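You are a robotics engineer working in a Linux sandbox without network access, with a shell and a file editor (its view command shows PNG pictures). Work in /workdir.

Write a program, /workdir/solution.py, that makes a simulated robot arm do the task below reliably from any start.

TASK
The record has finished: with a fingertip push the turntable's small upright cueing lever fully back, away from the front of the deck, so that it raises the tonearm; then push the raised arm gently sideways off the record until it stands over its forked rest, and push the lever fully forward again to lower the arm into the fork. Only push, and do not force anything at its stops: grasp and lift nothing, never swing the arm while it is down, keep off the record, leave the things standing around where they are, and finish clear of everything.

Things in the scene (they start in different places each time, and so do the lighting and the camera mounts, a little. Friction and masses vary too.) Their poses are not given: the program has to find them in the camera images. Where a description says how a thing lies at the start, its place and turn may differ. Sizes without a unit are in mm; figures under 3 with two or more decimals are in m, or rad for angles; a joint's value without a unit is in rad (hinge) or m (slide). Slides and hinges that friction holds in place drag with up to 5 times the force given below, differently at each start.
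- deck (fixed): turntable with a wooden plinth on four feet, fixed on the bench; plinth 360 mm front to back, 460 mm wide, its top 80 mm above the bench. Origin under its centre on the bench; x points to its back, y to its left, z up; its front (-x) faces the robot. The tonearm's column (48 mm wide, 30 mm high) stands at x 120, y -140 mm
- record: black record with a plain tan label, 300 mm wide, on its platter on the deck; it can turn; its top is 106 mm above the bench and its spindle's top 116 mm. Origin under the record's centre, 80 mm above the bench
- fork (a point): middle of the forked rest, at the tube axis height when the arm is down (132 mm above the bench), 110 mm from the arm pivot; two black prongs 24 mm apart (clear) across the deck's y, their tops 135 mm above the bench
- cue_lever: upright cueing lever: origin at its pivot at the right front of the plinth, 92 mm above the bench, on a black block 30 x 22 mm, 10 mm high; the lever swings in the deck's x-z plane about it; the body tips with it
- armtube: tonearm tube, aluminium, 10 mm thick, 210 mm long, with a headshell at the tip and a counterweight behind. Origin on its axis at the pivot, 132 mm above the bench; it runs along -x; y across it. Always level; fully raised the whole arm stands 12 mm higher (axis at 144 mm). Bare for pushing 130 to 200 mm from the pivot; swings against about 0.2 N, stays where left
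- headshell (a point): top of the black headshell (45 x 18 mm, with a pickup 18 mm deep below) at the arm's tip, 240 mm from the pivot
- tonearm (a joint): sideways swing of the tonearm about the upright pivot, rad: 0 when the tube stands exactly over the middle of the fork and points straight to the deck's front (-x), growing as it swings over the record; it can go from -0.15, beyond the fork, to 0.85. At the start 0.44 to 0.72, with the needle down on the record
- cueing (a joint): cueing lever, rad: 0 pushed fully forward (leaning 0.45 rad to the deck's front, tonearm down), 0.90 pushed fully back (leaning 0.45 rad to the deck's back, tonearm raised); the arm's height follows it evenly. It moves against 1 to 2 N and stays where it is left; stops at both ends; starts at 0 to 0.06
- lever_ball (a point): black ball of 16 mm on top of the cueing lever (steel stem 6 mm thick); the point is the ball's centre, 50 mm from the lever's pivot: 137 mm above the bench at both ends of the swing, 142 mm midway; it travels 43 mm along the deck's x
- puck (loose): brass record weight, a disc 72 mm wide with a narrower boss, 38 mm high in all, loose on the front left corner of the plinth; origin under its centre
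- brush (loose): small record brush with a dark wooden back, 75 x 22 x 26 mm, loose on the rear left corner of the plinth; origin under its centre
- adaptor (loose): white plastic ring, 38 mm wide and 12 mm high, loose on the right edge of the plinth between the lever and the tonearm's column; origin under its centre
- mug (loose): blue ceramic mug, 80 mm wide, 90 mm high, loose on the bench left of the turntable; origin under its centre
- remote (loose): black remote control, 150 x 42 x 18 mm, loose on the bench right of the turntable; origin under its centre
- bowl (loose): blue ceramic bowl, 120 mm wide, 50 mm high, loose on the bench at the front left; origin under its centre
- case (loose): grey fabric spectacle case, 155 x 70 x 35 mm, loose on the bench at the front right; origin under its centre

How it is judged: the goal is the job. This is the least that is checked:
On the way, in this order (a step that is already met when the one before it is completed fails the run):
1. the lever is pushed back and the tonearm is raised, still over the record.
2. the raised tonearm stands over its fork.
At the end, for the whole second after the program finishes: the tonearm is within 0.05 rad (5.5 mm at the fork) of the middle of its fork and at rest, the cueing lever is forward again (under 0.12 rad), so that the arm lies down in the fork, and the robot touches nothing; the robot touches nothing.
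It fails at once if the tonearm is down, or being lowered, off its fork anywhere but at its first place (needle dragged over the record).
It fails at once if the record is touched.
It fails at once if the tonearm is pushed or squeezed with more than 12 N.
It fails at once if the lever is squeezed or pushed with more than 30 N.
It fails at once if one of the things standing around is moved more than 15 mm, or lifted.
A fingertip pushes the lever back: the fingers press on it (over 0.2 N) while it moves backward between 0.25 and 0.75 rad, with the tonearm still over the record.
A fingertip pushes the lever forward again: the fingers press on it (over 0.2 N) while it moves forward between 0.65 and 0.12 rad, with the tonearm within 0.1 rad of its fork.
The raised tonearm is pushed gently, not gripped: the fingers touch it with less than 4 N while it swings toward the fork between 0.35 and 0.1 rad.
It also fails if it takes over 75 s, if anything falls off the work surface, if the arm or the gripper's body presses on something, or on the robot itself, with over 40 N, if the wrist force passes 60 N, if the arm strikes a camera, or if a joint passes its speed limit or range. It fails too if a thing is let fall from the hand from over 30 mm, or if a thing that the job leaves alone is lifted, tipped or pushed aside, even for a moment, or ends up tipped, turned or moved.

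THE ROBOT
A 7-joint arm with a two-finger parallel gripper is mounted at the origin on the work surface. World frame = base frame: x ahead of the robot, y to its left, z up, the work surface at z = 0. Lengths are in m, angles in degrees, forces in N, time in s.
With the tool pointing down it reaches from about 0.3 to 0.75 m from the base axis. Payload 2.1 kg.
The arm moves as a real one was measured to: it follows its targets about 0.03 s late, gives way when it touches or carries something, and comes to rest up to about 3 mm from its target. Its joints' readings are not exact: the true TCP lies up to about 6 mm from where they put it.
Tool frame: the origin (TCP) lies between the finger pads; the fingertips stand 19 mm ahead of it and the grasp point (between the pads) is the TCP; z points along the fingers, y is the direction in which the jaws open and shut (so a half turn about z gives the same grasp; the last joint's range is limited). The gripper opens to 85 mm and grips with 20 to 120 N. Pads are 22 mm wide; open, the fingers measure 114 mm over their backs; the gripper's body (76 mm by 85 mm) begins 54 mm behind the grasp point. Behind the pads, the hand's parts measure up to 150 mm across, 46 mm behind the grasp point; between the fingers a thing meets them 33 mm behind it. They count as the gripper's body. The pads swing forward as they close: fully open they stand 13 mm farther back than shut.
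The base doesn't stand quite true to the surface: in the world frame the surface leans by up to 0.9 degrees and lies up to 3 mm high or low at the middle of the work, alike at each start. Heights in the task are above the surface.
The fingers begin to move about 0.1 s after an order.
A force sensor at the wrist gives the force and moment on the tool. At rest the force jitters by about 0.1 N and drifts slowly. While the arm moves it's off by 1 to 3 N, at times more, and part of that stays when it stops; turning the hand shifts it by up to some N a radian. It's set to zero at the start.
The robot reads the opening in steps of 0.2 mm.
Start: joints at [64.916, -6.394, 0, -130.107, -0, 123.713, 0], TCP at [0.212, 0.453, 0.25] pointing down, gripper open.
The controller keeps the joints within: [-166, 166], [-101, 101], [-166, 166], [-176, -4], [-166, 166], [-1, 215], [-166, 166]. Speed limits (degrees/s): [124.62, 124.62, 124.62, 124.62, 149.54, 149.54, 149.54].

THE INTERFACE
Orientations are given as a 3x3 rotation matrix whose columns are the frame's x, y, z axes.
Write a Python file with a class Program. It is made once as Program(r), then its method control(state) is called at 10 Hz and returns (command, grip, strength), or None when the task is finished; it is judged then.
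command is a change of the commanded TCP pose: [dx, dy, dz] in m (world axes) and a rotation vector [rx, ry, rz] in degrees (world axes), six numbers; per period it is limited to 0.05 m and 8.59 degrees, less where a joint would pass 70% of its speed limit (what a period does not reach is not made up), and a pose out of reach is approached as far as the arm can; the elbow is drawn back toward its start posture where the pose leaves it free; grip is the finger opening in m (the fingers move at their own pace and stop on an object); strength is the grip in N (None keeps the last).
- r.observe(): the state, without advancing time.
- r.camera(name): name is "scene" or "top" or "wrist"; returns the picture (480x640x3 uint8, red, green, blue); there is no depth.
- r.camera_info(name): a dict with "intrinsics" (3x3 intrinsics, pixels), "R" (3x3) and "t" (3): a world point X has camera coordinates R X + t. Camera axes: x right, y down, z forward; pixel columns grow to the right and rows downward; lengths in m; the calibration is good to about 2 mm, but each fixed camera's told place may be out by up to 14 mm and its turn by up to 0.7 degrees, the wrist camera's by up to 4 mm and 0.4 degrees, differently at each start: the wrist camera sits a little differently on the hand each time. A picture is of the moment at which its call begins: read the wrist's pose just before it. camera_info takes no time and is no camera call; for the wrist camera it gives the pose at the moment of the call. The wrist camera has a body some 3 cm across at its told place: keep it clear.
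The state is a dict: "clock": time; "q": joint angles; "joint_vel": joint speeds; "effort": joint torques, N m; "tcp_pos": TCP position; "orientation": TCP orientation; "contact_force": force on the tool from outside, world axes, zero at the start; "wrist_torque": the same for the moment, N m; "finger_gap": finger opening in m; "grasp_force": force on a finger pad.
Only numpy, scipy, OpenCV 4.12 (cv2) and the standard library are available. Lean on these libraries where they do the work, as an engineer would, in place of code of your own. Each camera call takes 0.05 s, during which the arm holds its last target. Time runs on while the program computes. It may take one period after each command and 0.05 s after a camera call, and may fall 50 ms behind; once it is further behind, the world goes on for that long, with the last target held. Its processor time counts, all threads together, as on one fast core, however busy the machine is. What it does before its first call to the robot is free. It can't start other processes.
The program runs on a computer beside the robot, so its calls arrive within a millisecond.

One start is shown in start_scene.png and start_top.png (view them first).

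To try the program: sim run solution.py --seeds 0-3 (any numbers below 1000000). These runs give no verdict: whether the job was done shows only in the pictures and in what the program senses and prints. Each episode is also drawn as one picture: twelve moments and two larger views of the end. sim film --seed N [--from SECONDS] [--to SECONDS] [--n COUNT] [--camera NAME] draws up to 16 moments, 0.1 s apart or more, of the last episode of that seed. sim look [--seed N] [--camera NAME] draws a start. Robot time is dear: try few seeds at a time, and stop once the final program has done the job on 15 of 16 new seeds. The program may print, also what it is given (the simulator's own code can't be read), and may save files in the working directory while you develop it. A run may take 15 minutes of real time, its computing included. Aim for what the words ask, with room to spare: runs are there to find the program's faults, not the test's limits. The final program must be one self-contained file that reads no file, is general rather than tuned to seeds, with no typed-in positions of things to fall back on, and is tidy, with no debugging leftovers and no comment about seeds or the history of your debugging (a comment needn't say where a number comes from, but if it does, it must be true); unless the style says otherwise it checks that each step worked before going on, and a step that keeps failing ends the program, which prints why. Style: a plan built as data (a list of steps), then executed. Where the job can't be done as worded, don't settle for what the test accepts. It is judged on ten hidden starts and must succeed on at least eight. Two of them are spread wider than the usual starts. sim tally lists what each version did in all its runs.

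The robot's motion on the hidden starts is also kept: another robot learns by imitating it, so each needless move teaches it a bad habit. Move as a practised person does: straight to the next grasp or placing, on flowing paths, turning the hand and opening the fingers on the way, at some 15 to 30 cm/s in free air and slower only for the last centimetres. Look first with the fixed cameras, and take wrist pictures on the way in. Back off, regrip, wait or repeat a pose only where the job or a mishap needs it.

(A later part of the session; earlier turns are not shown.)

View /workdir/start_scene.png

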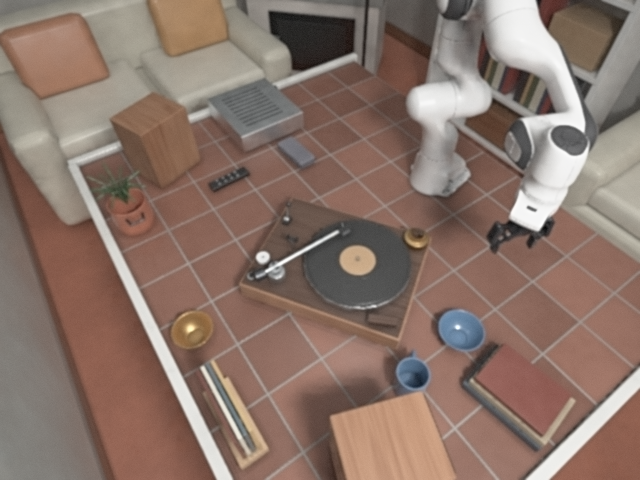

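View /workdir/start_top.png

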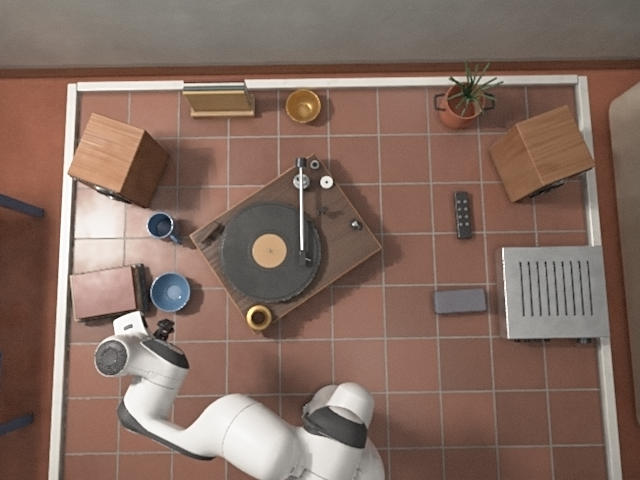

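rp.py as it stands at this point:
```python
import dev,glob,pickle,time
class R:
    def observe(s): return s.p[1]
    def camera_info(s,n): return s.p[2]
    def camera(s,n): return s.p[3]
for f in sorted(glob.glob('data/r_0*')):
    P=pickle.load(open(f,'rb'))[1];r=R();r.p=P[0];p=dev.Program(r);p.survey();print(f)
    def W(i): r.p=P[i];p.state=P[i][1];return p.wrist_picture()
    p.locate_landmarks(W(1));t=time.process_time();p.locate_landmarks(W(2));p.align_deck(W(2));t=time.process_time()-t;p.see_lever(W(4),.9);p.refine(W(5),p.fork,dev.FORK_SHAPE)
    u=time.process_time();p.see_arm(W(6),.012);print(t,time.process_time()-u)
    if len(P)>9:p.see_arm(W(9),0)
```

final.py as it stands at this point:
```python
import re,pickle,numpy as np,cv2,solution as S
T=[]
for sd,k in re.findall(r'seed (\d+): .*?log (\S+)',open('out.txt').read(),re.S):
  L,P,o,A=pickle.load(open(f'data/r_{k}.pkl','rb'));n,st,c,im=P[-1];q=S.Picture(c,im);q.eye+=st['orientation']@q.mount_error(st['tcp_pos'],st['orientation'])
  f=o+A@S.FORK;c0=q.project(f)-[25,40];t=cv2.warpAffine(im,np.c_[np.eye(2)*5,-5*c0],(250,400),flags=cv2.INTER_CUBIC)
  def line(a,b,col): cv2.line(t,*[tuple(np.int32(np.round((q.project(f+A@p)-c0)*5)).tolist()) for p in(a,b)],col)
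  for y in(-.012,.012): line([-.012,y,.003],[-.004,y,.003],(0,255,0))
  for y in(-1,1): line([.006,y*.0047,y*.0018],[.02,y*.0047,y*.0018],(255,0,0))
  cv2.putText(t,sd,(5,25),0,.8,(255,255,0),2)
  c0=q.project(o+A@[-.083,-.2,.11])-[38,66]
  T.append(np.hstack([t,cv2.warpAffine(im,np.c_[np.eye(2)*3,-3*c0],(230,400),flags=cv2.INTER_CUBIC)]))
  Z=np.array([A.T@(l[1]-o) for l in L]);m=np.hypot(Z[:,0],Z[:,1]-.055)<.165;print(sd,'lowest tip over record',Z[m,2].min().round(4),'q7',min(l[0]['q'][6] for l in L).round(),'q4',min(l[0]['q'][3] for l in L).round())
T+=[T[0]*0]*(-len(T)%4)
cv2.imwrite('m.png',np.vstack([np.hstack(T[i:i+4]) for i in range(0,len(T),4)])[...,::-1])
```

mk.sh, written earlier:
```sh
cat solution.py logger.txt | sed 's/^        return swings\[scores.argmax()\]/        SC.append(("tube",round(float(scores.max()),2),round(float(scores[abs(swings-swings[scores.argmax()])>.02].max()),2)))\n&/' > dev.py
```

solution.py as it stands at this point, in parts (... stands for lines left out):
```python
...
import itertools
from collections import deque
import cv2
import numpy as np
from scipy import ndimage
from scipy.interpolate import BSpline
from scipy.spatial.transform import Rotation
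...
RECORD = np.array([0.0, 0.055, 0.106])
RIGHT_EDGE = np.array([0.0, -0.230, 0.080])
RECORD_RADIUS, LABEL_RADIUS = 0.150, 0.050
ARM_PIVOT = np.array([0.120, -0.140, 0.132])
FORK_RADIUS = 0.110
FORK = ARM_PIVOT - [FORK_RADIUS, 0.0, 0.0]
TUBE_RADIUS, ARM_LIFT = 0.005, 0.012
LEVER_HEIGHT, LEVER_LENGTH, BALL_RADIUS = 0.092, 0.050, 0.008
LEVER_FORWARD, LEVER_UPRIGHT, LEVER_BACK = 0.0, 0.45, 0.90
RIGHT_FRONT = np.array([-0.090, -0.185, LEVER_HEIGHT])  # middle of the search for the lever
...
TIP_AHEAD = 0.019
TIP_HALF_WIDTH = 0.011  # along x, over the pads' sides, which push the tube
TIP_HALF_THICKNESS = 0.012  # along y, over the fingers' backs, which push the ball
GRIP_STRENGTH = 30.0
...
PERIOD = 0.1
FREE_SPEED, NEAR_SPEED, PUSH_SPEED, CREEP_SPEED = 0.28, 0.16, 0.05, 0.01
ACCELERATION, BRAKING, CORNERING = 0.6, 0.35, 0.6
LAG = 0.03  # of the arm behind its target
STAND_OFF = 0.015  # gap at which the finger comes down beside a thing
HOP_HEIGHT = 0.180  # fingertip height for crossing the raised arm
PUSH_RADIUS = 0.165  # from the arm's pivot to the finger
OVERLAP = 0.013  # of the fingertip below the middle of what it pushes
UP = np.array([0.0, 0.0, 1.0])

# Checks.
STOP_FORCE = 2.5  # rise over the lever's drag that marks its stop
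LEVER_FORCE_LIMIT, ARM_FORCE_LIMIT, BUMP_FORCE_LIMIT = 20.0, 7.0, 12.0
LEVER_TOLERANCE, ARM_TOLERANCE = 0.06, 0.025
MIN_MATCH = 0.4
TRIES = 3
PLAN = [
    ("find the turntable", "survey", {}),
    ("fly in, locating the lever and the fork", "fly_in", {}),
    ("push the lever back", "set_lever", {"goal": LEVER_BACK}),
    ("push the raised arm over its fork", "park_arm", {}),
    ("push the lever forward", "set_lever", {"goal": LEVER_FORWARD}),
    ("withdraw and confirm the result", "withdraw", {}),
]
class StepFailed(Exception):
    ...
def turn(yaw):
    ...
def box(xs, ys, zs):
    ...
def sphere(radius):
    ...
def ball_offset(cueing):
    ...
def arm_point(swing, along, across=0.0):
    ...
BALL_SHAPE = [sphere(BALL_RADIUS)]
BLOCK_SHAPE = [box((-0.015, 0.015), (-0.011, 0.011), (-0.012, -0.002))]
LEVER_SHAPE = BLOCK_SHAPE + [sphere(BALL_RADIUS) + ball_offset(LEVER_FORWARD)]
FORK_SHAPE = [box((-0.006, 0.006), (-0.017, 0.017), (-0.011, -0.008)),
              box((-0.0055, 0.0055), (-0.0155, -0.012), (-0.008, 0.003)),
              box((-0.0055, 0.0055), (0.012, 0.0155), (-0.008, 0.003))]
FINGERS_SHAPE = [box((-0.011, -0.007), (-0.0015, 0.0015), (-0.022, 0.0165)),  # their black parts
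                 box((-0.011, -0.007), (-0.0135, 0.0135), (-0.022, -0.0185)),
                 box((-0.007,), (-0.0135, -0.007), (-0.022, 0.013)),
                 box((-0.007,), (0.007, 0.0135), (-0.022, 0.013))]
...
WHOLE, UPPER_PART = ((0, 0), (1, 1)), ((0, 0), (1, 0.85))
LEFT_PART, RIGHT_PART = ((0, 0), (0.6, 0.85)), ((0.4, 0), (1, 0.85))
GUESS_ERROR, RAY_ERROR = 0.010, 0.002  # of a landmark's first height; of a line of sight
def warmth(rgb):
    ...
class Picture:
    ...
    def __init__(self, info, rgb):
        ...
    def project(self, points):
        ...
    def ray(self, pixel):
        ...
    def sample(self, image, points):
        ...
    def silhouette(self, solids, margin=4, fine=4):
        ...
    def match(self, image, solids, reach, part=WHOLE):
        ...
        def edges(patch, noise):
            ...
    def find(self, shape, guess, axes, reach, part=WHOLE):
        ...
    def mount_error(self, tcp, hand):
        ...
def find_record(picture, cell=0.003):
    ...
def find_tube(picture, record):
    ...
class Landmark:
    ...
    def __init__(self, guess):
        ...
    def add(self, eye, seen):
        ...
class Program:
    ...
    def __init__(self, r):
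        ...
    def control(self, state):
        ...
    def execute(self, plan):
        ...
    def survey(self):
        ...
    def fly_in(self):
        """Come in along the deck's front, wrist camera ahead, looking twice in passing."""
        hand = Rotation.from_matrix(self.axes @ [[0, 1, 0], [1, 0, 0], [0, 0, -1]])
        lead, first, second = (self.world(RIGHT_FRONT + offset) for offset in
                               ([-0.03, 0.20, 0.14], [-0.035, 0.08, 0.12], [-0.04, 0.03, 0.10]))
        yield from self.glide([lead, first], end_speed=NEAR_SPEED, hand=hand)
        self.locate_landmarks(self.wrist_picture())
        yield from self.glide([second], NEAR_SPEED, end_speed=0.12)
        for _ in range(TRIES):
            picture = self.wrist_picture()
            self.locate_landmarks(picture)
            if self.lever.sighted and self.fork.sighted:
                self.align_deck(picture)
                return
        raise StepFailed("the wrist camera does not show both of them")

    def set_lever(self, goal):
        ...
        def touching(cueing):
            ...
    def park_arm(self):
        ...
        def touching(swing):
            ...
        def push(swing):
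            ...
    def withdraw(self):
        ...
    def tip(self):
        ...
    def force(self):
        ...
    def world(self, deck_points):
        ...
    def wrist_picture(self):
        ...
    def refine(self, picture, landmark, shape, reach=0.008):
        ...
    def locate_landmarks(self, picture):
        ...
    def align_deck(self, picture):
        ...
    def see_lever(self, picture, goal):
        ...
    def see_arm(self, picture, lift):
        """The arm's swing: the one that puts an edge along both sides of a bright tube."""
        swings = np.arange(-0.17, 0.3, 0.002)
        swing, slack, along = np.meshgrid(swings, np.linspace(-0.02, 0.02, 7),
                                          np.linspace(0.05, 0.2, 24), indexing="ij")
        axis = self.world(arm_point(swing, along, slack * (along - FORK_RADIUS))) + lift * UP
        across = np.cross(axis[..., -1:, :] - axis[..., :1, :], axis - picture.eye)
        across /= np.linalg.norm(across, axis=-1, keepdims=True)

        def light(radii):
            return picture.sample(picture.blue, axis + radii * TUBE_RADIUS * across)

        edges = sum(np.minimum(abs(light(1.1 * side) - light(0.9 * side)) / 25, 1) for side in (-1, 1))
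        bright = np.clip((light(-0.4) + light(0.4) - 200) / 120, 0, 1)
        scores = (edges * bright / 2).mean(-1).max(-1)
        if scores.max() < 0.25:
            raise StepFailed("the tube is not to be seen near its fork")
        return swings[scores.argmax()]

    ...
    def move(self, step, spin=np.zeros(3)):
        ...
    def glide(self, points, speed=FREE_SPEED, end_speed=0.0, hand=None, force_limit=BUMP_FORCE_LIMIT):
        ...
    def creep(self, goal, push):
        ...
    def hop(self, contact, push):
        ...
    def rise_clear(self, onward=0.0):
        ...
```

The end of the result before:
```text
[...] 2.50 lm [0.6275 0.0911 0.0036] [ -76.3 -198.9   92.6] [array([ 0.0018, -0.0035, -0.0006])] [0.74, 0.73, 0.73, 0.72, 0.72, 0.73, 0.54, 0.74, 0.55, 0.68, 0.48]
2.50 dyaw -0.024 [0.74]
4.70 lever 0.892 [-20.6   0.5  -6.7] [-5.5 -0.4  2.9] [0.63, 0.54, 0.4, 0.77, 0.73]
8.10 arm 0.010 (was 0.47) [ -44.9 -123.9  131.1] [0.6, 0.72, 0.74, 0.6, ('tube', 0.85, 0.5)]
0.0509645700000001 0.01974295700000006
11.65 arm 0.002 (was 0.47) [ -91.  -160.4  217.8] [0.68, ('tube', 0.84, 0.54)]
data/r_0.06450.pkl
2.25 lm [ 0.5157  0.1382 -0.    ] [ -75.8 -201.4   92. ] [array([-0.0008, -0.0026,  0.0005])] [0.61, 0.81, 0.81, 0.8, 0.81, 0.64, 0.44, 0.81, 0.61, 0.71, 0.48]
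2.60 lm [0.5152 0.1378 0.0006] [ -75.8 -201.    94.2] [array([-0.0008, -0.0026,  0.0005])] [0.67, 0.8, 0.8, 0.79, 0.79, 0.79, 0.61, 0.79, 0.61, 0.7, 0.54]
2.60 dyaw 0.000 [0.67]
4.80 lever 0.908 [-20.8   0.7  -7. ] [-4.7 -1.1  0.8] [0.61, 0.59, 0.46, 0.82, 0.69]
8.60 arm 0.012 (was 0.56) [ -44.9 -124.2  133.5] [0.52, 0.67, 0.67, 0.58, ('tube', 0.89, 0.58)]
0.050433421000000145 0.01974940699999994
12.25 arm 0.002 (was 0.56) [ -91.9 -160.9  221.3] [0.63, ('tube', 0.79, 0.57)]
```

```bash
cd /workdir; python3 - <<'E'
s=open('solution.py').read()
def rep(a,b):
    global s
    assert a in s,a
    s=s.replace(a,b)
rep("edges = sum(np.minimum(abs(light(1.1 * side) - light(0.9 * side)) / 25, 1) for side in (-1, 1))","edges = np.minimum([abs(light(1.1 * side) - light(0.9 * side)) / 20 for side in (-1, 1)], 1)")
rep("(edges * bright / 2).mean(-1).max(-1)","np.sqrt((edges * bright).mean(-1).prod(0)).max(-1)")
rep("        hand = Rotation.from_matrix(self.axes @ [[0, 1, 0], [1, 0, 0], [0, 0, -1]])\n","""        bearing = np.arctan2(self.lever.position[1], self.lever.position[0])
        yaw = np.arctan2(self.axes[1, 1], self.axes[0, 1])
        hand = Rotation.from_euler("xz", [np.pi, min(yaw, bearing + WRIST_RANGE)])
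""")
rep("UP = np.array","WRIST_RANGE = np.radians(147)  # most the hand is turned from the arm's bearing\nUP = np.array")
open('solution.py','w').write(s)
E
sh mk.sh; python3 rp.py | grep arm | sed 's/\[.*(/(/'; cat dev.py - > inject.py <<'E'
WRIST_RANGE=np.radians(129)
N=[0,0]
def glide(s,points,speed=FREE_SPEED,**k):
    if speed==PUSH_SPEED:
        N[0]+=1
        if N[0]==1: points=points[:4]; N[1]=1
        if N[0]==3: points=points+[points[-1]-.011*s.axes[:,1]]
        if N[0]==4: points=points[:3]; N[1]=1
    return Base.glide(s,points,speed,**k)
def creep(s,*a):
    if N[1]: N[1]=0; yield s.move(np.zeros(3)); return
    yield from Base.creep(s,*a)
Program.glide=glide;Program.creep=creep
E
sim run inject.py --seeds 30 | tee out.txt | cut -c1-200; python3 final.py
```

View /workdir/m.png

```bash
cd /workdir; cat solution.py
```

```text
8.50 arm 0.008 (was 0.52) ('tube', 0.82, 0.54)]
12.15 arm 0.000 (was 0.52) ('tube', 0.77, 0.46)]
8.90 arm 0.006 (was 0.50) ('tube', 0.98, 0.52)]
12.65 arm 0.000 (was 0.50) ('tube', 0.96, 0.59)]
8.65 arm 0.010 (was 0.57) ('tube', 0.81, 0.7)]
9.45 arm 0.004 (was 0.64) ('tube', 0.94, 0.56)]
13.20 arm 0.000 (was 0.64) ('tube', 0.92, 0.53)]
9.28 arm 0.010 (was 0.72) ('tube', 0.84, 0.51)]
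12.93 arm 0.008 (was 0.72) ('tube', 0.8, 0.54)]
8.85 arm 0.022 (was 0.49) ('tube', 0.8, 0.46)]
12.50 arm 0.016 (was 0.49) ('tube', 0.72, 0.45)]
8.10 arm 0.010 (was 0.47) ('tube', 0.88, 0.53)]
11.65 arm 0.004 (was 0.47) ('tube', 0.87, 0.54)]
8.60 arm 0.012 (was 0.56) ('tube', 0.9, 0.6)]
12.25 arm 0.004 (was 0.56) ('tube', 0.82, 0.53)]
seed 30: ran (16.95 s)
  peaks (forces smoothed over 0.04 s; joint_speed as a share of its limit): {'wrist_N': 12.55, 'joint_speed': 0.42}
  printed:
    2.45 lm [0.4834 0.0858 0.    ] [ -77.4 -201.1   92. ] [array([-0.002 , -0.0011,  0.0009])] [0.71, 0.67, 0.33, 0.67, 0.31, 0.68, 0.45, 0.67, 0.45, 0.69, 0.46]
    2.90 lm [0.4807 0.0833 0.004 ] [ -77.1 -199.3   97. ] [array([-0.002 , -0.0011,  0.0009])] [0.73, 0.6, 0.35, 0.59, 0.34, 0.66, 0.41, 0.68, 0.41, 0.61, 0.38]
    2.90 dyaw -0.016 []
    4.70 lever 0.709 [-21.8   1.2  -8.7] [-1.5  0.4  1.4] [0.71, 0.53, 0.39, 0.65, 0.48, 0.37, 0.24, 0.18, 0.77, 0.51]
    6.70 lever 0.905 [-21.7   0.7  -8.6] [-6.9  0.7  2.6] [0.67, 0.4, 0.34, 0.65, 0.42, 0.34, 0.79, 0.58]
    11.00 arm -0.048 (was 0.57) [ -44.3 -133.3  131.4] [0.6, 0.64, 0.64, 0.57, ('tube', 0.86, 0.65)]
    12.70 arm -0.166 (was -0.05) [ -43.9 -160.6  130.9] [0.71, 0.16, 0.14, 0.7, ('tube', 0.28, 0.22)]
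    14.70 arm -0.150 (was -0.17) [ -43.9 -156.8  131.4] [0.67, 0.09, 0.09, 0.71, ('tube', 0.28, 0.27)]
    Stopped: could not push the raised arm over its fork: the arm stays -0.150 rad off its fork.
    log 0.04027 yaw 0.63
seed 30 drawn, picture: /workdir/pics/film_20_30.png
1 run
30 lowest tip over record 0.131 q7 -136.0 q4 -155.0
```

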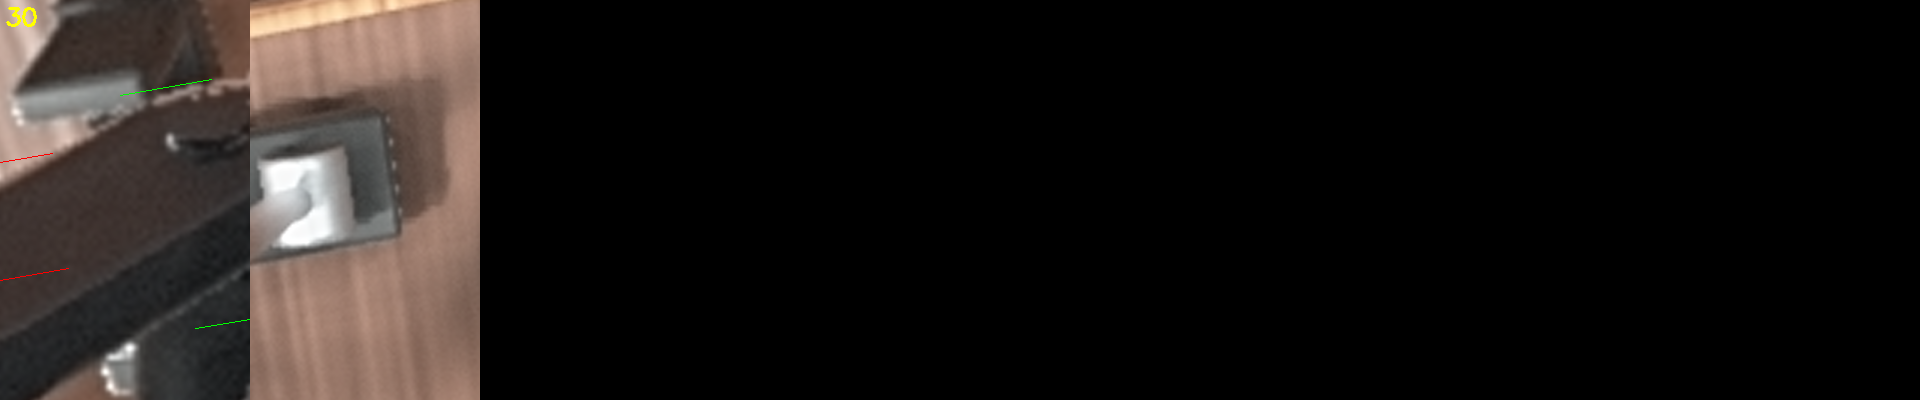

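```text
"""Park a turntable's tonearm: cue it up, push it over its fork, cue it down.

A fixed camera finds the deck and the tonearm. Wrist pictures taken on the way in
locate the lever and the fork relative to the fingertips. The shut fingers then do
all three pushes with one turn of the hand, which keeps the work in the wrist
camera's view, and every push is checked in a picture. The plan is the list PLAN.

Units are m, rad, s and N.
"""
import itertools
from collections import deque

import cv2
import numpy as np
from scipy import ndimage
from scipy.interpolate import BSpline
from scipy.spatial.transform import Rotation

# The turntable's build, in its own frame: x to its back, y to its left, z up.
RECORD = np.array([0.0, 0.055, 0.106])
RIGHT_EDGE = np.array([0.0, -0.230, 0.080])
RECORD_RADIUS, LABEL_RADIUS = 0.150, 0.050
ARM_PIVOT = np.array([0.120, -0.140, 0.132])
FORK_RADIUS = 0.110
FORK = ARM_PIVOT - [FORK_RADIUS, 0.0, 0.0]
TUBE_RADIUS, ARM_LIFT = 0.005, 0.012
LEVER_HEIGHT, LEVER_LENGTH, BALL_RADIUS = 0.092, 0.050, 0.008
LEVER_FORWARD, LEVER_UPRIGHT, LEVER_BACK = 0.0, 0.45, 0.90
RIGHT_FRONT = np.array([-0.090, -0.185, LEVER_HEIGHT])  # middle of the search for the lever

# The shut fingers, in the tool frame.
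TIP_AHEAD = 0.019
TIP_HALF_WIDTH = 0.011  # along x, over the pads' sides, which push the tube
TIP_HALF_THICKNESS = 0.012  # along y, over the fingers' backs, which push the ball
GRIP_STRENGTH = 30.0

# Motion.
PERIOD = 0.1
FREE_SPEED, NEAR_SPEED, PUSH_SPEED, CREEP_SPEED = 0.28, 0.16, 0.05, 0.01
ACCELERATION, BRAKING, CORNERING = 0.6, 0.35, 0.6
LAG = 0.03  # of the arm behind its target
STAND_OFF = 0.015  # gap at which the finger comes down beside a thing
HOP_HEIGHT = 0.180  # fingertip height for crossing the raised arm
PUSH_RADIUS = 0.165  # from the arm's pivot to the finger
OVERLAP = 0.013  # of the fingertip below the middle of what it pushes
WRIST_RANGE = np.radians(147)  # most the hand is turned from the arm's bearing
UP = np.array([0.0, 0.0, 1.0])

# Checks.
STOP_FORCE = 2.5  # rise over the lever's drag that marks its stop
LEVER_FORCE_LIMIT, ARM_FORCE_LIMIT, BUMP_FORCE_LIMIT = 20.0, 7.0, 12.0
LEVER_TOLERANCE, ARM_TOLERANCE = 0.06, 0.025
MIN_MATCH = 0.4
TRIES = 3

PLAN = [
    ("find the turntable", "survey", {}),
    ("fly in, locating the lever and the fork", "fly_in", {}),
    ("push the lever back", "set_lever", {"goal": LEVER_BACK}),
    ("push the raised arm over its fork", "park_arm", {}),
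    ("push the lever forward", "set_lever", {"goal": LEVER_FORWARD}),
    ("withdraw and confirm the result", "withdraw", {}),
]


class StepFailed(Exception):
    """A step of the plan cannot be completed; the message says why."""


# ---------------------------------------------------------------- geometry

def turn(yaw):
    return Rotation.from_euler("z", yaw).as_matrix()


def box(xs, ys, zs):
    return np.array(list(itertools.product(xs, ys, zs)))


def sphere(radius):
    lon, lat = np.meshgrid(np.linspace(0, 2 * np.pi, 25), np.linspace(-1.5, 1.5, 15))
    unit = np.stack([np.cos(lon) * np.cos(lat), np.sin(lon) * np.cos(lat), np.sin(lat)], -1)
    return radius * unit.reshape(-1, 3)


def ball_offset(cueing):
    """The ball's centre from the lever's pivot."""
    lean = cueing - LEVER_UPRIGHT
    return LEVER_LENGTH * np.array([np.sin(lean), 0.0, np.cos(lean)])


def arm_point(swing, along, across=0.0):
    """Deck point `along` the lowered tube and `across` it toward the record's middle."""
    swing, along, across = np.broadcast_arrays(swing, along, across)
    sin, cos = np.sin(swing), np.cos(swing)
    return ARM_PIVOT + np.stack([across * sin - along * cos, across * cos + along * sin, 0 * sin], -1)


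# Shapes looked for in wrist pictures, each a list of convex solids about its origin.
BALL_SHAPE = [sphere(BALL_RADIUS)]
BLOCK_SHAPE = [box((-0.015, 0.015), (-0.011, 0.011), (-0.012, -0.002))]
LEVER_SHAPE = BLOCK_SHAPE + [sphere(BALL_RADIUS) + ball_offset(LEVER_FORWARD)]
FORK_SHAPE = [box((-0.006, 0.006), (-0.017, 0.017), (-0.011, -0.008)),
              box((-0.0055, 0.0055), (-0.0155, -0.012), (-0.008, 0.003)),
              box((-0.0055, 0.0055), (0.012, 0.0155), (-0.008, 0.003))]
FINGERS_SHAPE = [box((-0.011, -0.007), (-0.0015, 0.0015), (-0.022, 0.0165)),  # their black parts
                 box((-0.011, -0.007), (-0.0135, 0.0135), (-0.022, -0.0185)),
                 box((-0.007,), (-0.0135, -0.007), (-0.022, 0.013)),
                 box((-0.007,), (0.007, 0.0135), (-0.022, 0.013))]

# Parts of a silhouette: two corners, as shares of its width and height.
WHOLE, UPPER_PART = ((0, 0), (1, 1)), ((0, 0), (1, 0.85))
LEFT_PART, RIGHT_PART = ((0, 0), (0.6, 0.85)), ((0.4, 0), (1, 0.85))
GUESS_ERROR, RAY_ERROR = 0.010, 0.002  # of a landmark's first height; of a line of sight


# ---------------------------------------------------------------- vision

def warmth(rgb):
    """Near 0 on grey things and 1 or more on wood and label, in light or shade."""
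    red, green, blue = cv2.split(rgb)
    return 8 * (red - blue) / (red + green + blue + 15)


class Picture:
    """A camera picture with the pose it was taken from."""

    def __init__(self, info, rgb):
        self.K, self.R = np.array(info["intrinsics"]), np.array(info["R"])
        self.eye = -self.R.T @ np.array(info["t"])
        self.rgb = rgb.astype(np.float32)
        self.red, _, self.blue = cv2.split(self.rgb)
        self.redness = (self.red - self.blue) / 40  # near 0 on black things, near 1 on wood

    def project(self, points):
        image = (points - self.eye) @ self.R.T @ self.K.T
        return image[..., :2] / image[..., 2:]

    def ray(self, pixel):
        direction = self.R.T @ np.linalg.solve(self.K, [*pixel, 1.0])
        return direction / np.linalg.norm(direction)

    def sample(self, image, points):
        column, row = np.moveaxis(self.project(points), -1, 0)
        return ndimage.map_coordinates(image, [row, column], order=1, mode="nearest")

    def silhouette(self, solids, margin=4, fine=4):
        """The solids' mask and the pixel of its top left corner."""
        outlines = [self.project(solid) for solid in solids]
        corner = np.floor(np.vstack(outlines).min(0)) - margin
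        width, height = (np.ceil(np.vstack(outlines).max(0)) + margin + 1 - corner).astype(int)
        mask = np.zeros((height * fine, width * fine), np.float32)
        for outline in outlines:
            cv2.fillConvexPoly(mask, cv2.convexHull(np.int32((outline - corner + 0.5) * fine)), 1)
        return cv2.resize(mask, (width, height), interpolation=cv2.INTER_AREA), corner

    def match(self, image, solids, reach, part=WHOLE):
        """Pixel shift, up to `reach`, that best lays the solids' outline round a low patch
        of `image` (scaled 0 to 1), and the correlation of the edges there. Only `part` of
        the silhouette counts."""
        def edges(patch, noise):
            patch = cv2.GaussianBlur(patch, (0, 0), 1.0)
            return cv2.merge([cv2.Sobel(patch, -1, 1, 0), cv2.Sobel(patch, -1, 0, 1),
                              np.full_like(patch, noise)])

        mask, corner = self.silhouette(solids)
        start, end = np.int32(np.multiply(part, mask.shape[::-1]))
        mask = mask[start[1]:end[1], start[0]:end[0]]
        window = cv2.warpAffine(image, np.c_[np.eye(2), reach - corner - start], end - start + 2 * reach,
                                borderMode=cv2.BORDER_REPLICATE).clip(0, 1)
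        scores = cv2.matchTemplate(edges(window, 0.15), edges(-mask, 0), cv2.TM_CCORR_NORMED)
        fine = cv2.resize(scores, None, fx=3, fy=3, interpolation=cv2.INTER_CUBIC)
        _, score, _, peak = cv2.minMaxLoc(fine)
        return (np.array(peak) - 1) / 3 - reach, score

    def find(self, shape, guess, axes, reach, part=WHOLE):
        """Where a black thing stands against the wood, at the height of `guess` and up to
        `reach` from it; None if it is not seen. Wood is told by its colour or, where glare
        bleaches it, by its brightness."""
        reach = int(reach * self.K[0, 0] / (self.R[2] @ (guess - self.eye)))
        solids = [guess + solid @ axes.T for solid in shape]
        images = self.redness, np.maximum(self.redness, (self.red - 130) / 70)
        shift, score = max((self.match(image, solids, reach, part) for image in images),
                           key=lambda match: match[1])
        if score < MIN_MATCH:
            return None
        ray = self.ray(self.project(guess) + shift)
        return self.eye + ray * (guess[2] - self.eye[2]) / ray[2]

    def mount_error(self, tcp, hand):
        """Shift of the wrist camera, in the tool frame, that puts the shut fingers
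        where they are seen; None if they are not."""
        solids = [tcp + solid @ hand.T for solid in FINGERS_SHAPE]
        shift, score = self.match(self.red / 100, solids, 20, UPPER_PART)
        if score < MIN_MATCH:
            return None
        tip = tcp + hand @ [-TIP_HALF_WIDTH, 0.0, TIP_AHEAD]
        seen = self.eye + self.ray(self.project(tip) + shift) * np.linalg.norm(tip - self.eye)
        return hand.T @ (tip - seen)


def find_record(picture, cell=0.003):
    """Centre of the black ring round a tan label, or None."""
    grid = np.stack(np.meshgrid(np.arange(0.1, 1.0, cell), np.arange(-0.6, 0.6, cell),
                                RECORD[2], indexing="ij"), -1)[:, :, 0]
    half = int(1.1 * RECORD_RADIUS / cell)
    radius = cell * np.hypot(*np.mgrid[-half:half + 1, -half:half + 1])
    pattern = np.float32((radius < LABEL_RADIUS) | (radius > RECORD_RADIUS))
    plan = np.clip(picture.sample(warmth(picture.rgb), grid), 0.0, 1.2)
    _, score, _, (j, i) = cv2.minMaxLoc(cv2.matchTemplate(plan, pattern, cv2.TM_CCOEFF_NORMED))
    return grid[i + half, j + half] if score > 0.6 else None


def find_tube(picture, record):
    """The deck's yaw about the record and the arm's swing that lay the tube on a
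    bright line in the picture, or None."""
    yaws, swings = np.arange(-1.1, 1.1, 0.008), np.arange(0.36, 0.82, 0.01)
    points = arm_point(swings[:, None, None], np.linspace(0.03, 0.2, 16)[:, None],
                       [-0.011, 0.0, 0.011]) - RECORD
    world = record + points.reshape(-1, 3) @ turn(-yaws)
    light = np.log(picture.sample(picture.blue, world) + 10).reshape(-1, *points.shape[:-1])
    ridge = np.minimum(light[..., 1] - light[..., ::2].max(-1), 1.2).mean(-1)
    i, j = np.unravel_index(ridge.argmax(), ridge.shape)
    return (yaws[i], swings[j]) if ridge[i, j] > 0.2 else None


class Landmark:
    """A fixed point, triangulated from wrist pictures and the height of a first guess."""

    def __init__(self, guess):
        self.position, self.sighted = guess, False
        self.rows, self.values = [UP / GUESS_ERROR], [guess[2] / GUESS_ERROR]

    def add(self, eye, seen):
        distance = np.linalg.norm(seen - eye)
        ray = (seen - eye) / distance
        across = (np.eye(3) - np.outer(ray, ray)) / (RAY_ERROR * distance)
        self.rows.extend(across)
        self.values.extend(across @ eye)
        self.position = np.linalg.lstsq(np.array(self.rows), np.array(self.values))[0]
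        self.sighted = True


# ---------------------------------------------------------------- the program

class Program:
    """Runs PLAN. Steps and motions are generators that yield one command a period."""

    def __init__(self, r):
        self.r = r
        self.state = r.observe()
        self.hand = Rotation.from_matrix(self.state["orientation"])  # as commanded
        self.target = self.tip()  # commanded fingertip position
        self.velocity = np.zeros(3)
        self.last_push = None  # its direction, while the finger is still beside the thing
        self.recent_forces = deque(maxlen=4)
        self.mount_errors = []
        self.axes = None  # the deck's
        self.fork = self.lever = None  # Landmarks
        self.swing, self.cueing = None, LEVER_FORWARD
        self.commands = self.execute(PLAN)

    def control(self, state):
        self.state = state
        self.recent_forces.append(self.force())
        command = next(self.commands, None)
        return None if command is None else (command, 0.0, GRIP_STRENGTH)

    def execute(self, plan):
        for title, action, arguments in plan:
            try:
                yield from getattr(self, action)(**arguments) or ()
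            except StepFailed as reason:
                print(f"Stopped: could not {title}: {reason}.")
                yield from self.rise_clear()
                return
        print(f"Done: tonearm at {self.swing:.3f} rad, lever at {self.cueing:.3f} rad.")

    # -- steps

    def survey(self):
        for camera in ("top", "scene") * TRIES:
            picture = Picture(self.r.camera_info(camera), self.r.camera(camera))
            record = find_record(picture)
            tube = None if record is None else find_tube(picture, record)
            if tube is not None:
                yaw, self.swing = tube
                self.axes = turn(yaw)
                self.fork = Landmark(record + self.axes @ (FORK - RECORD))
                self.lever = Landmark(self.world(RIGHT_FRONT))
                return
        raise StepFailed("neither fixed camera shows a record with the tonearm on it")

    def fly_in(self):
        """Come in along the deck's front, wrist camera ahead, looking twice in passing."""
        bearing = np.arctan2(self.lever.position[1], self.lever.position[0])
        yaw = np.arctan2(self.axes[1, 1], self.axes[0, 1])
        hand = Rotation.from_euler("xz", [np.pi, min(yaw, bearing + WRIST_RANGE)])
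        lead, first, second = (self.world(RIGHT_FRONT + offset) for offset in
                               ([-0.03, 0.20, 0.14], [-0.035, 0.08, 0.12], [-0.04, 0.03, 0.10]))
        yield from self.glide([lead, first], end_speed=NEAR_SPEED, hand=hand)
        self.locate_landmarks(self.wrist_picture())
        yield from self.glide([second], NEAR_SPEED, end_speed=0.12)
        for _ in range(TRIES):
            picture = self.wrist_picture()
            self.locate_landmarks(picture)
            if self.lever.sighted and self.fork.sighted:
                self.align_deck(picture)
                return
        raise StepFailed("the wrist camera does not show both of them")

    def set_lever(self, goal):
        """Follow the ball along its arc, then feel for the stop."""
        side = np.sign(goal - LEVER_UPRIGHT)
        push = side * self.axes[:, 0]

        def touching(cueing):
            ball = self.lever.position + self.axes @ ball_offset(cueing)
            rolled = BALL_RADIUS * side * (cueing - LEVER_UPRIGHT)  # so the finger does not rub
            return ball - (BALL_RADIUS + TIP_HALF_THICKNESS) * push + (rolled - OVERLAP) * UP

        for _ in range(TRIES):
            if abs(goal - self.cueing) > 2 * LEVER_TOLERANCE:
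                yield from self.hop(touching(self.cueing), push)
                self.refine(self.wrist_picture(), self.lever, BLOCK_SHAPE)
                arc = np.linspace(self.cueing, goal - side * 0.01, 5)
                yield from self.glide([touching(cueing) for cueing in arc], PUSH_SPEED,
                                      end_speed=CREEP_SPEED, force_limit=LEVER_FORCE_LIMIT)
            yield from self.creep(touching(goal) + 0.004 * push, push)
            self.cueing = self.see_lever(self.wrist_picture(), goal)
            if side * (goal - self.cueing) < LEVER_TOLERANCE:
                return
        raise StepFailed(f"the lever stays at {self.cueing:.2f} rad")

    def park_arm(self):
        """Push the tube round its pivot until it is seen over the middle of the fork."""
        def touching(swing):
            reach = TIP_HALF_WIDTH * np.cos(swing) + 0.6 * TIP_HALF_THICKNESS * abs(np.sin(swing))
            beside = arm_point(swing, PUSH_RADIUS, side * (TUBE_RADIUS + reach))
            return self.world(beside) + (ARM_LIFT - OVERLAP) * UP

        def push(swing):
            return -side * self.axes @ [np.sin(swing), np.cos(swing), 0.0]

        side = aim = 0.0
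        for _ in range(TRIES):
            if 0 < side * self.swing < 3 * ARM_TOLERANCE:  # just short: carry on from here
                aim -= self.swing
            else:
                side, aim = np.sign(self.swing), 0.0
                yield from self.hop(touching(self.swing), push(self.swing))
                self.refine(self.wrist_picture(), self.fork, FORK_SHAPE)
                arc = np.linspace(self.swing, 0.0, 6)
                yield from self.glide([touching(swing) for swing in arc], PUSH_SPEED,
                                      end_speed=CREEP_SPEED, force_limit=ARM_FORCE_LIMIT)
            yield from self.creep(touching(aim), push(aim))
            self.swing = self.see_arm(self.wrist_picture(), ARM_LIFT)
            if abs(self.swing) < ARM_TOLERANCE:
                return
        raise StepFailed(f"the arm stays {self.swing:.3f} rad off its fork")

    def withdraw(self):
        """Rise away toward where the hand came from, and check the result from there."""
        yield from self.rise_clear(onward=self.axes @ [-0.02, 0.04, 0.0])
        picture = self.wrist_picture()
        self.swing, self.cueing = self.see_arm(picture, 0.0), self.see_lever(picture, LEVER_FORWARD)
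        if abs(self.swing) > 2 * ARM_TOLERANCE or self.cueing > 2 * LEVER_TOLERANCE:
            raise StepFailed(f"the arm is at {self.swing:.3f} rad, the lever at {self.cueing:.2f} rad")

    # -- sensing

    def tip(self):
        return np.array(self.state["tcp_pos"]) + TIP_AHEAD * np.array(self.state["orientation"])[:, 2]

    def force(self):
        return np.array(self.state["contact_force"])

    def world(self, deck_points):
        return self.fork.position + (deck_points - FORK) @ self.axes.T

    def wrist_picture(self):
        """A wrist picture, its pose corrected by where it shows the fingertips."""
        state = self.r.observe()
        picture = Picture(self.r.camera_info("wrist"), self.r.camera("wrist"))
        hand = np.array(state["orientation"])
        error = picture.mount_error(np.array(state["tcp_pos"]), hand)
        if error is not None:
            self.mount_errors.append(error)
        if self.mount_errors:
            picture.eye += hand @ np.median(self.mount_errors, axis=0)
        return picture

    def refine(self, picture, landmark, shape, reach=0.008):
        seen = picture.find(shape, landmark.position, self.axes, reach)
        if seen is not None:
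            landmark.add(picture.eye, seen)

    def locate_landmarks(self, picture):
        """Search widely for the fork and the lever, then narrowly with their true perspective."""
        for landmark, searches in (
                (self.fork, [(FORK_SHAPE, 0.045), (FORK_SHAPE, 0.005)]),
                (self.lever, [(LEVER_SHAPE, 0.06), (LEVER_SHAPE, 0.02), (BLOCK_SHAPE, 0.004)])):
            seen = landmark.position
            for shape, reach in searches:
                seen = picture.find(shape, seen, self.axes, reach)
                if seen is None:
                    break
            else:
                landmark.add(picture.eye, seen)
            if not self.lever.sighted:
                self.lever.position = self.world(RIGHT_FRONT)

    def align_deck(self, picture):
        """Correct the deck's yaw by the light wooden rim along the plinth's right edge."""
        slopes, offsets = np.arange(-0.08, 0.081, 0.004), np.arange(-0.008, 0.008, 0.0005)
        slope, offset, x = np.meshgrid(slopes, offsets, np.linspace(-0.17, 0.01, 40), indexing="ij")
        along = np.stack([x, RIGHT_EDGE[1] + offset + slope * x, np.full_like(x, RIGHT_EDGE[2])], -1)
        rim = self.world(along)
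        inside = rim + 0.003 * self.axes[:, 1]
        step = picture.sample(picture.redness, rim) - picture.sample(picture.redness, inside)
        scores = step.mean(-1).max(-1)
        if scores.max() > 0.25:
            correction = slopes[scores.argmax()]
            self.axes = self.axes @ turn(correction)
            self.swing += correction  # the tube keeps the direction it was seen in

    def see_lever(self, picture, goal):
        """The lever's angle, from the side of the ball that faces `goal`, away from the finger."""
        self.refine(picture, self.lever, BLOCK_SHAPE)
        part = LEFT_PART if goal == LEVER_BACK else RIGHT_PART
        for cueing in np.linspace(goal, LEVER_BACK - goal, 6):
            guess = self.lever.position + self.axes @ ball_offset(cueing)
            ball = picture.find(BALL_SHAPE, guess, self.axes, 0.006, part)
            if ball is not None:
                lean = (ball - self.lever.position) @ self.axes[:, 0] / LEVER_LENGTH
                return LEVER_UPRIGHT + np.arcsin(lean)
        raise StepFailed("the lever's ball is not to be seen")

    def see_arm(self, picture, lift):
        """The arm's swing: the one that puts an edge along both sides of a bright tube."""
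        swings = np.arange(-0.17, 0.3, 0.002)
        swing, slack, along = np.meshgrid(swings, np.linspace(-0.02, 0.02, 7),
                                          np.linspace(0.05, 0.2, 24), indexing="ij")
        axis = self.world(arm_point(swing, along, slack * (along - FORK_RADIUS))) + lift * UP
        across = np.cross(axis[..., -1:, :] - axis[..., :1, :], axis - picture.eye)
        across /= np.linalg.norm(across, axis=-1, keepdims=True)

        def light(radii):
            return picture.sample(picture.blue, axis + radii * TUBE_RADIUS * across)

        edges = np.minimum([abs(light(1.1 * side) - light(0.9 * side)) / 20 for side in (-1, 1)], 1)
        bright = np.clip((light(-0.4) + light(0.4) - 200) / 120, 0, 1)
        scores = np.sqrt((edges * bright).mean(-1).prod(0)).max(-1)
        if scores.max() < 0.25:
            raise StepFailed("the tube is not to be seen near its fork")
        return swings[scores.argmax()]

    # -- motion

    def move(self, step, spin=np.zeros(3)):
        """The command for one period."""
        self.target = self.target + step
        self.hand = Rotation.from_rotvec(spin) * self.hand
        self.velocity = step / PERIOD
        return np.r_[step, np.degrees(spin)]

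    def glide(self, points, speed=FREE_SPEED, end_speed=0.0, hand=None, force_limit=BUMP_FORCE_LIMIT):
        """Carry the fingertip's present motion on through a curve that rounds off `points`
        and reaches the last of them at `end_speed`, turning to `hand` on the way."""
        pace = np.linalg.norm(self.velocity)
        lead = [self.target + PERIOD * self.velocity] if pace > 1.5 * PUSH_SPEED else []
        corners = np.array([self.target, *lead, *points])
        degree = min(2, len(corners) - 1)
        knots = np.pad(np.linspace(0, 1, len(corners) - degree + 1), degree, "edge")
        path = BSpline(knots, corners, degree)(np.linspace(0, 1, 200))

        chords = np.diff(path, axis=0)
        lengths = np.linalg.norm(chords, axis=1) + 1e-9
        bends = np.linalg.norm(np.diff(chords / lengths[:, None], axis=0), axis=1) / lengths[1:]
        speeds = np.r_[pace, np.minimum(speed, np.sqrt(CORNERING / (bends + 1e-6))), end_speed]
        for i, length in enumerate(lengths):
            speeds[i + 1] = min(speeds[i + 1], np.sqrt(speeds[i] ** 2 + 2 * ACCELERATION * length))
        for i, length in reversed(list(enumerate(lengths))):
            speeds[i] = min(speeds[i], np.sqrt(speeds[i + 1] ** 2 + 2 * BRAKING * length))
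        times = np.r_[0, np.cumsum(2 * lengths / (speeds[:-1] + speeds[1:]))]

        count = max(1, round(times[-1] / PERIOD))
        spin = np.zeros(3) if hand is None else (hand * self.hand.inv()).as_rotvec()
        shares = np.diff(0.5 - 0.5 * np.cos(np.linspace(0, np.pi, count + 1)))
        unloaded = self.force()
        for k, share in enumerate(shares, 1):
            point = np.array([np.interp(times[-1] * k / count, times, axis) for axis in path.T])
            yield self.move(point - self.target, share * spin)
            load = min(np.linalg.norm(self.force()), np.linalg.norm(self.force() - unloaded))
            if load > force_limit:
                raise StepFailed(f"the hand met a force of {load:.0f} N")

    def creep(self, goal, push):
        """Inch along `push` until the fingertip is level with `goal` or meets a stop."""
        drag = -np.median(np.array(self.recent_forces) @ push)
        for _ in range(20):
            resistance = -self.force() @ push
            remaining = (goal - self.tip() - LAG * self.velocity) @ push
            if remaining < 0.0003 or resistance > min(drag + STOP_FORCE, LEVER_FORCE_LIMIT):
                break
            yield self.move(min(remaining, CREEP_SPEED * PERIOD) * push)

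    def hop(self, contact, push):
        """Leave the last push, cross above everything and swoop in to push at `contact`."""
        height = self.world(HOP_HEIGHT * UP)[2]
        landing = contact - STAND_OFF * push
        points = [np.r_[landing[:2], height], landing, contact - 0.004 * push]
        if self.last_push is None:
            points[0][2] = min(height, self.target[2] - 0.015)
        else:
            release = self.target - 0.008 * self.last_push
            points = [release, np.r_[release[:2], height]] + points
        self.last_push = push
        yield from self.glide(points, end_speed=0.6 * PUSH_SPEED)

    def rise_clear(self, onward=0.0):
        """Let go of the last push and rise above everything on the deck."""
        if self.last_push is not None:
            release = self.target - 0.008 * self.last_push
            self.last_push = None
            points = [release, release + 0.05 * UP, release + 0.09 * UP + onward]
            yield from self.glide(points, force_limit=np.inf)
```

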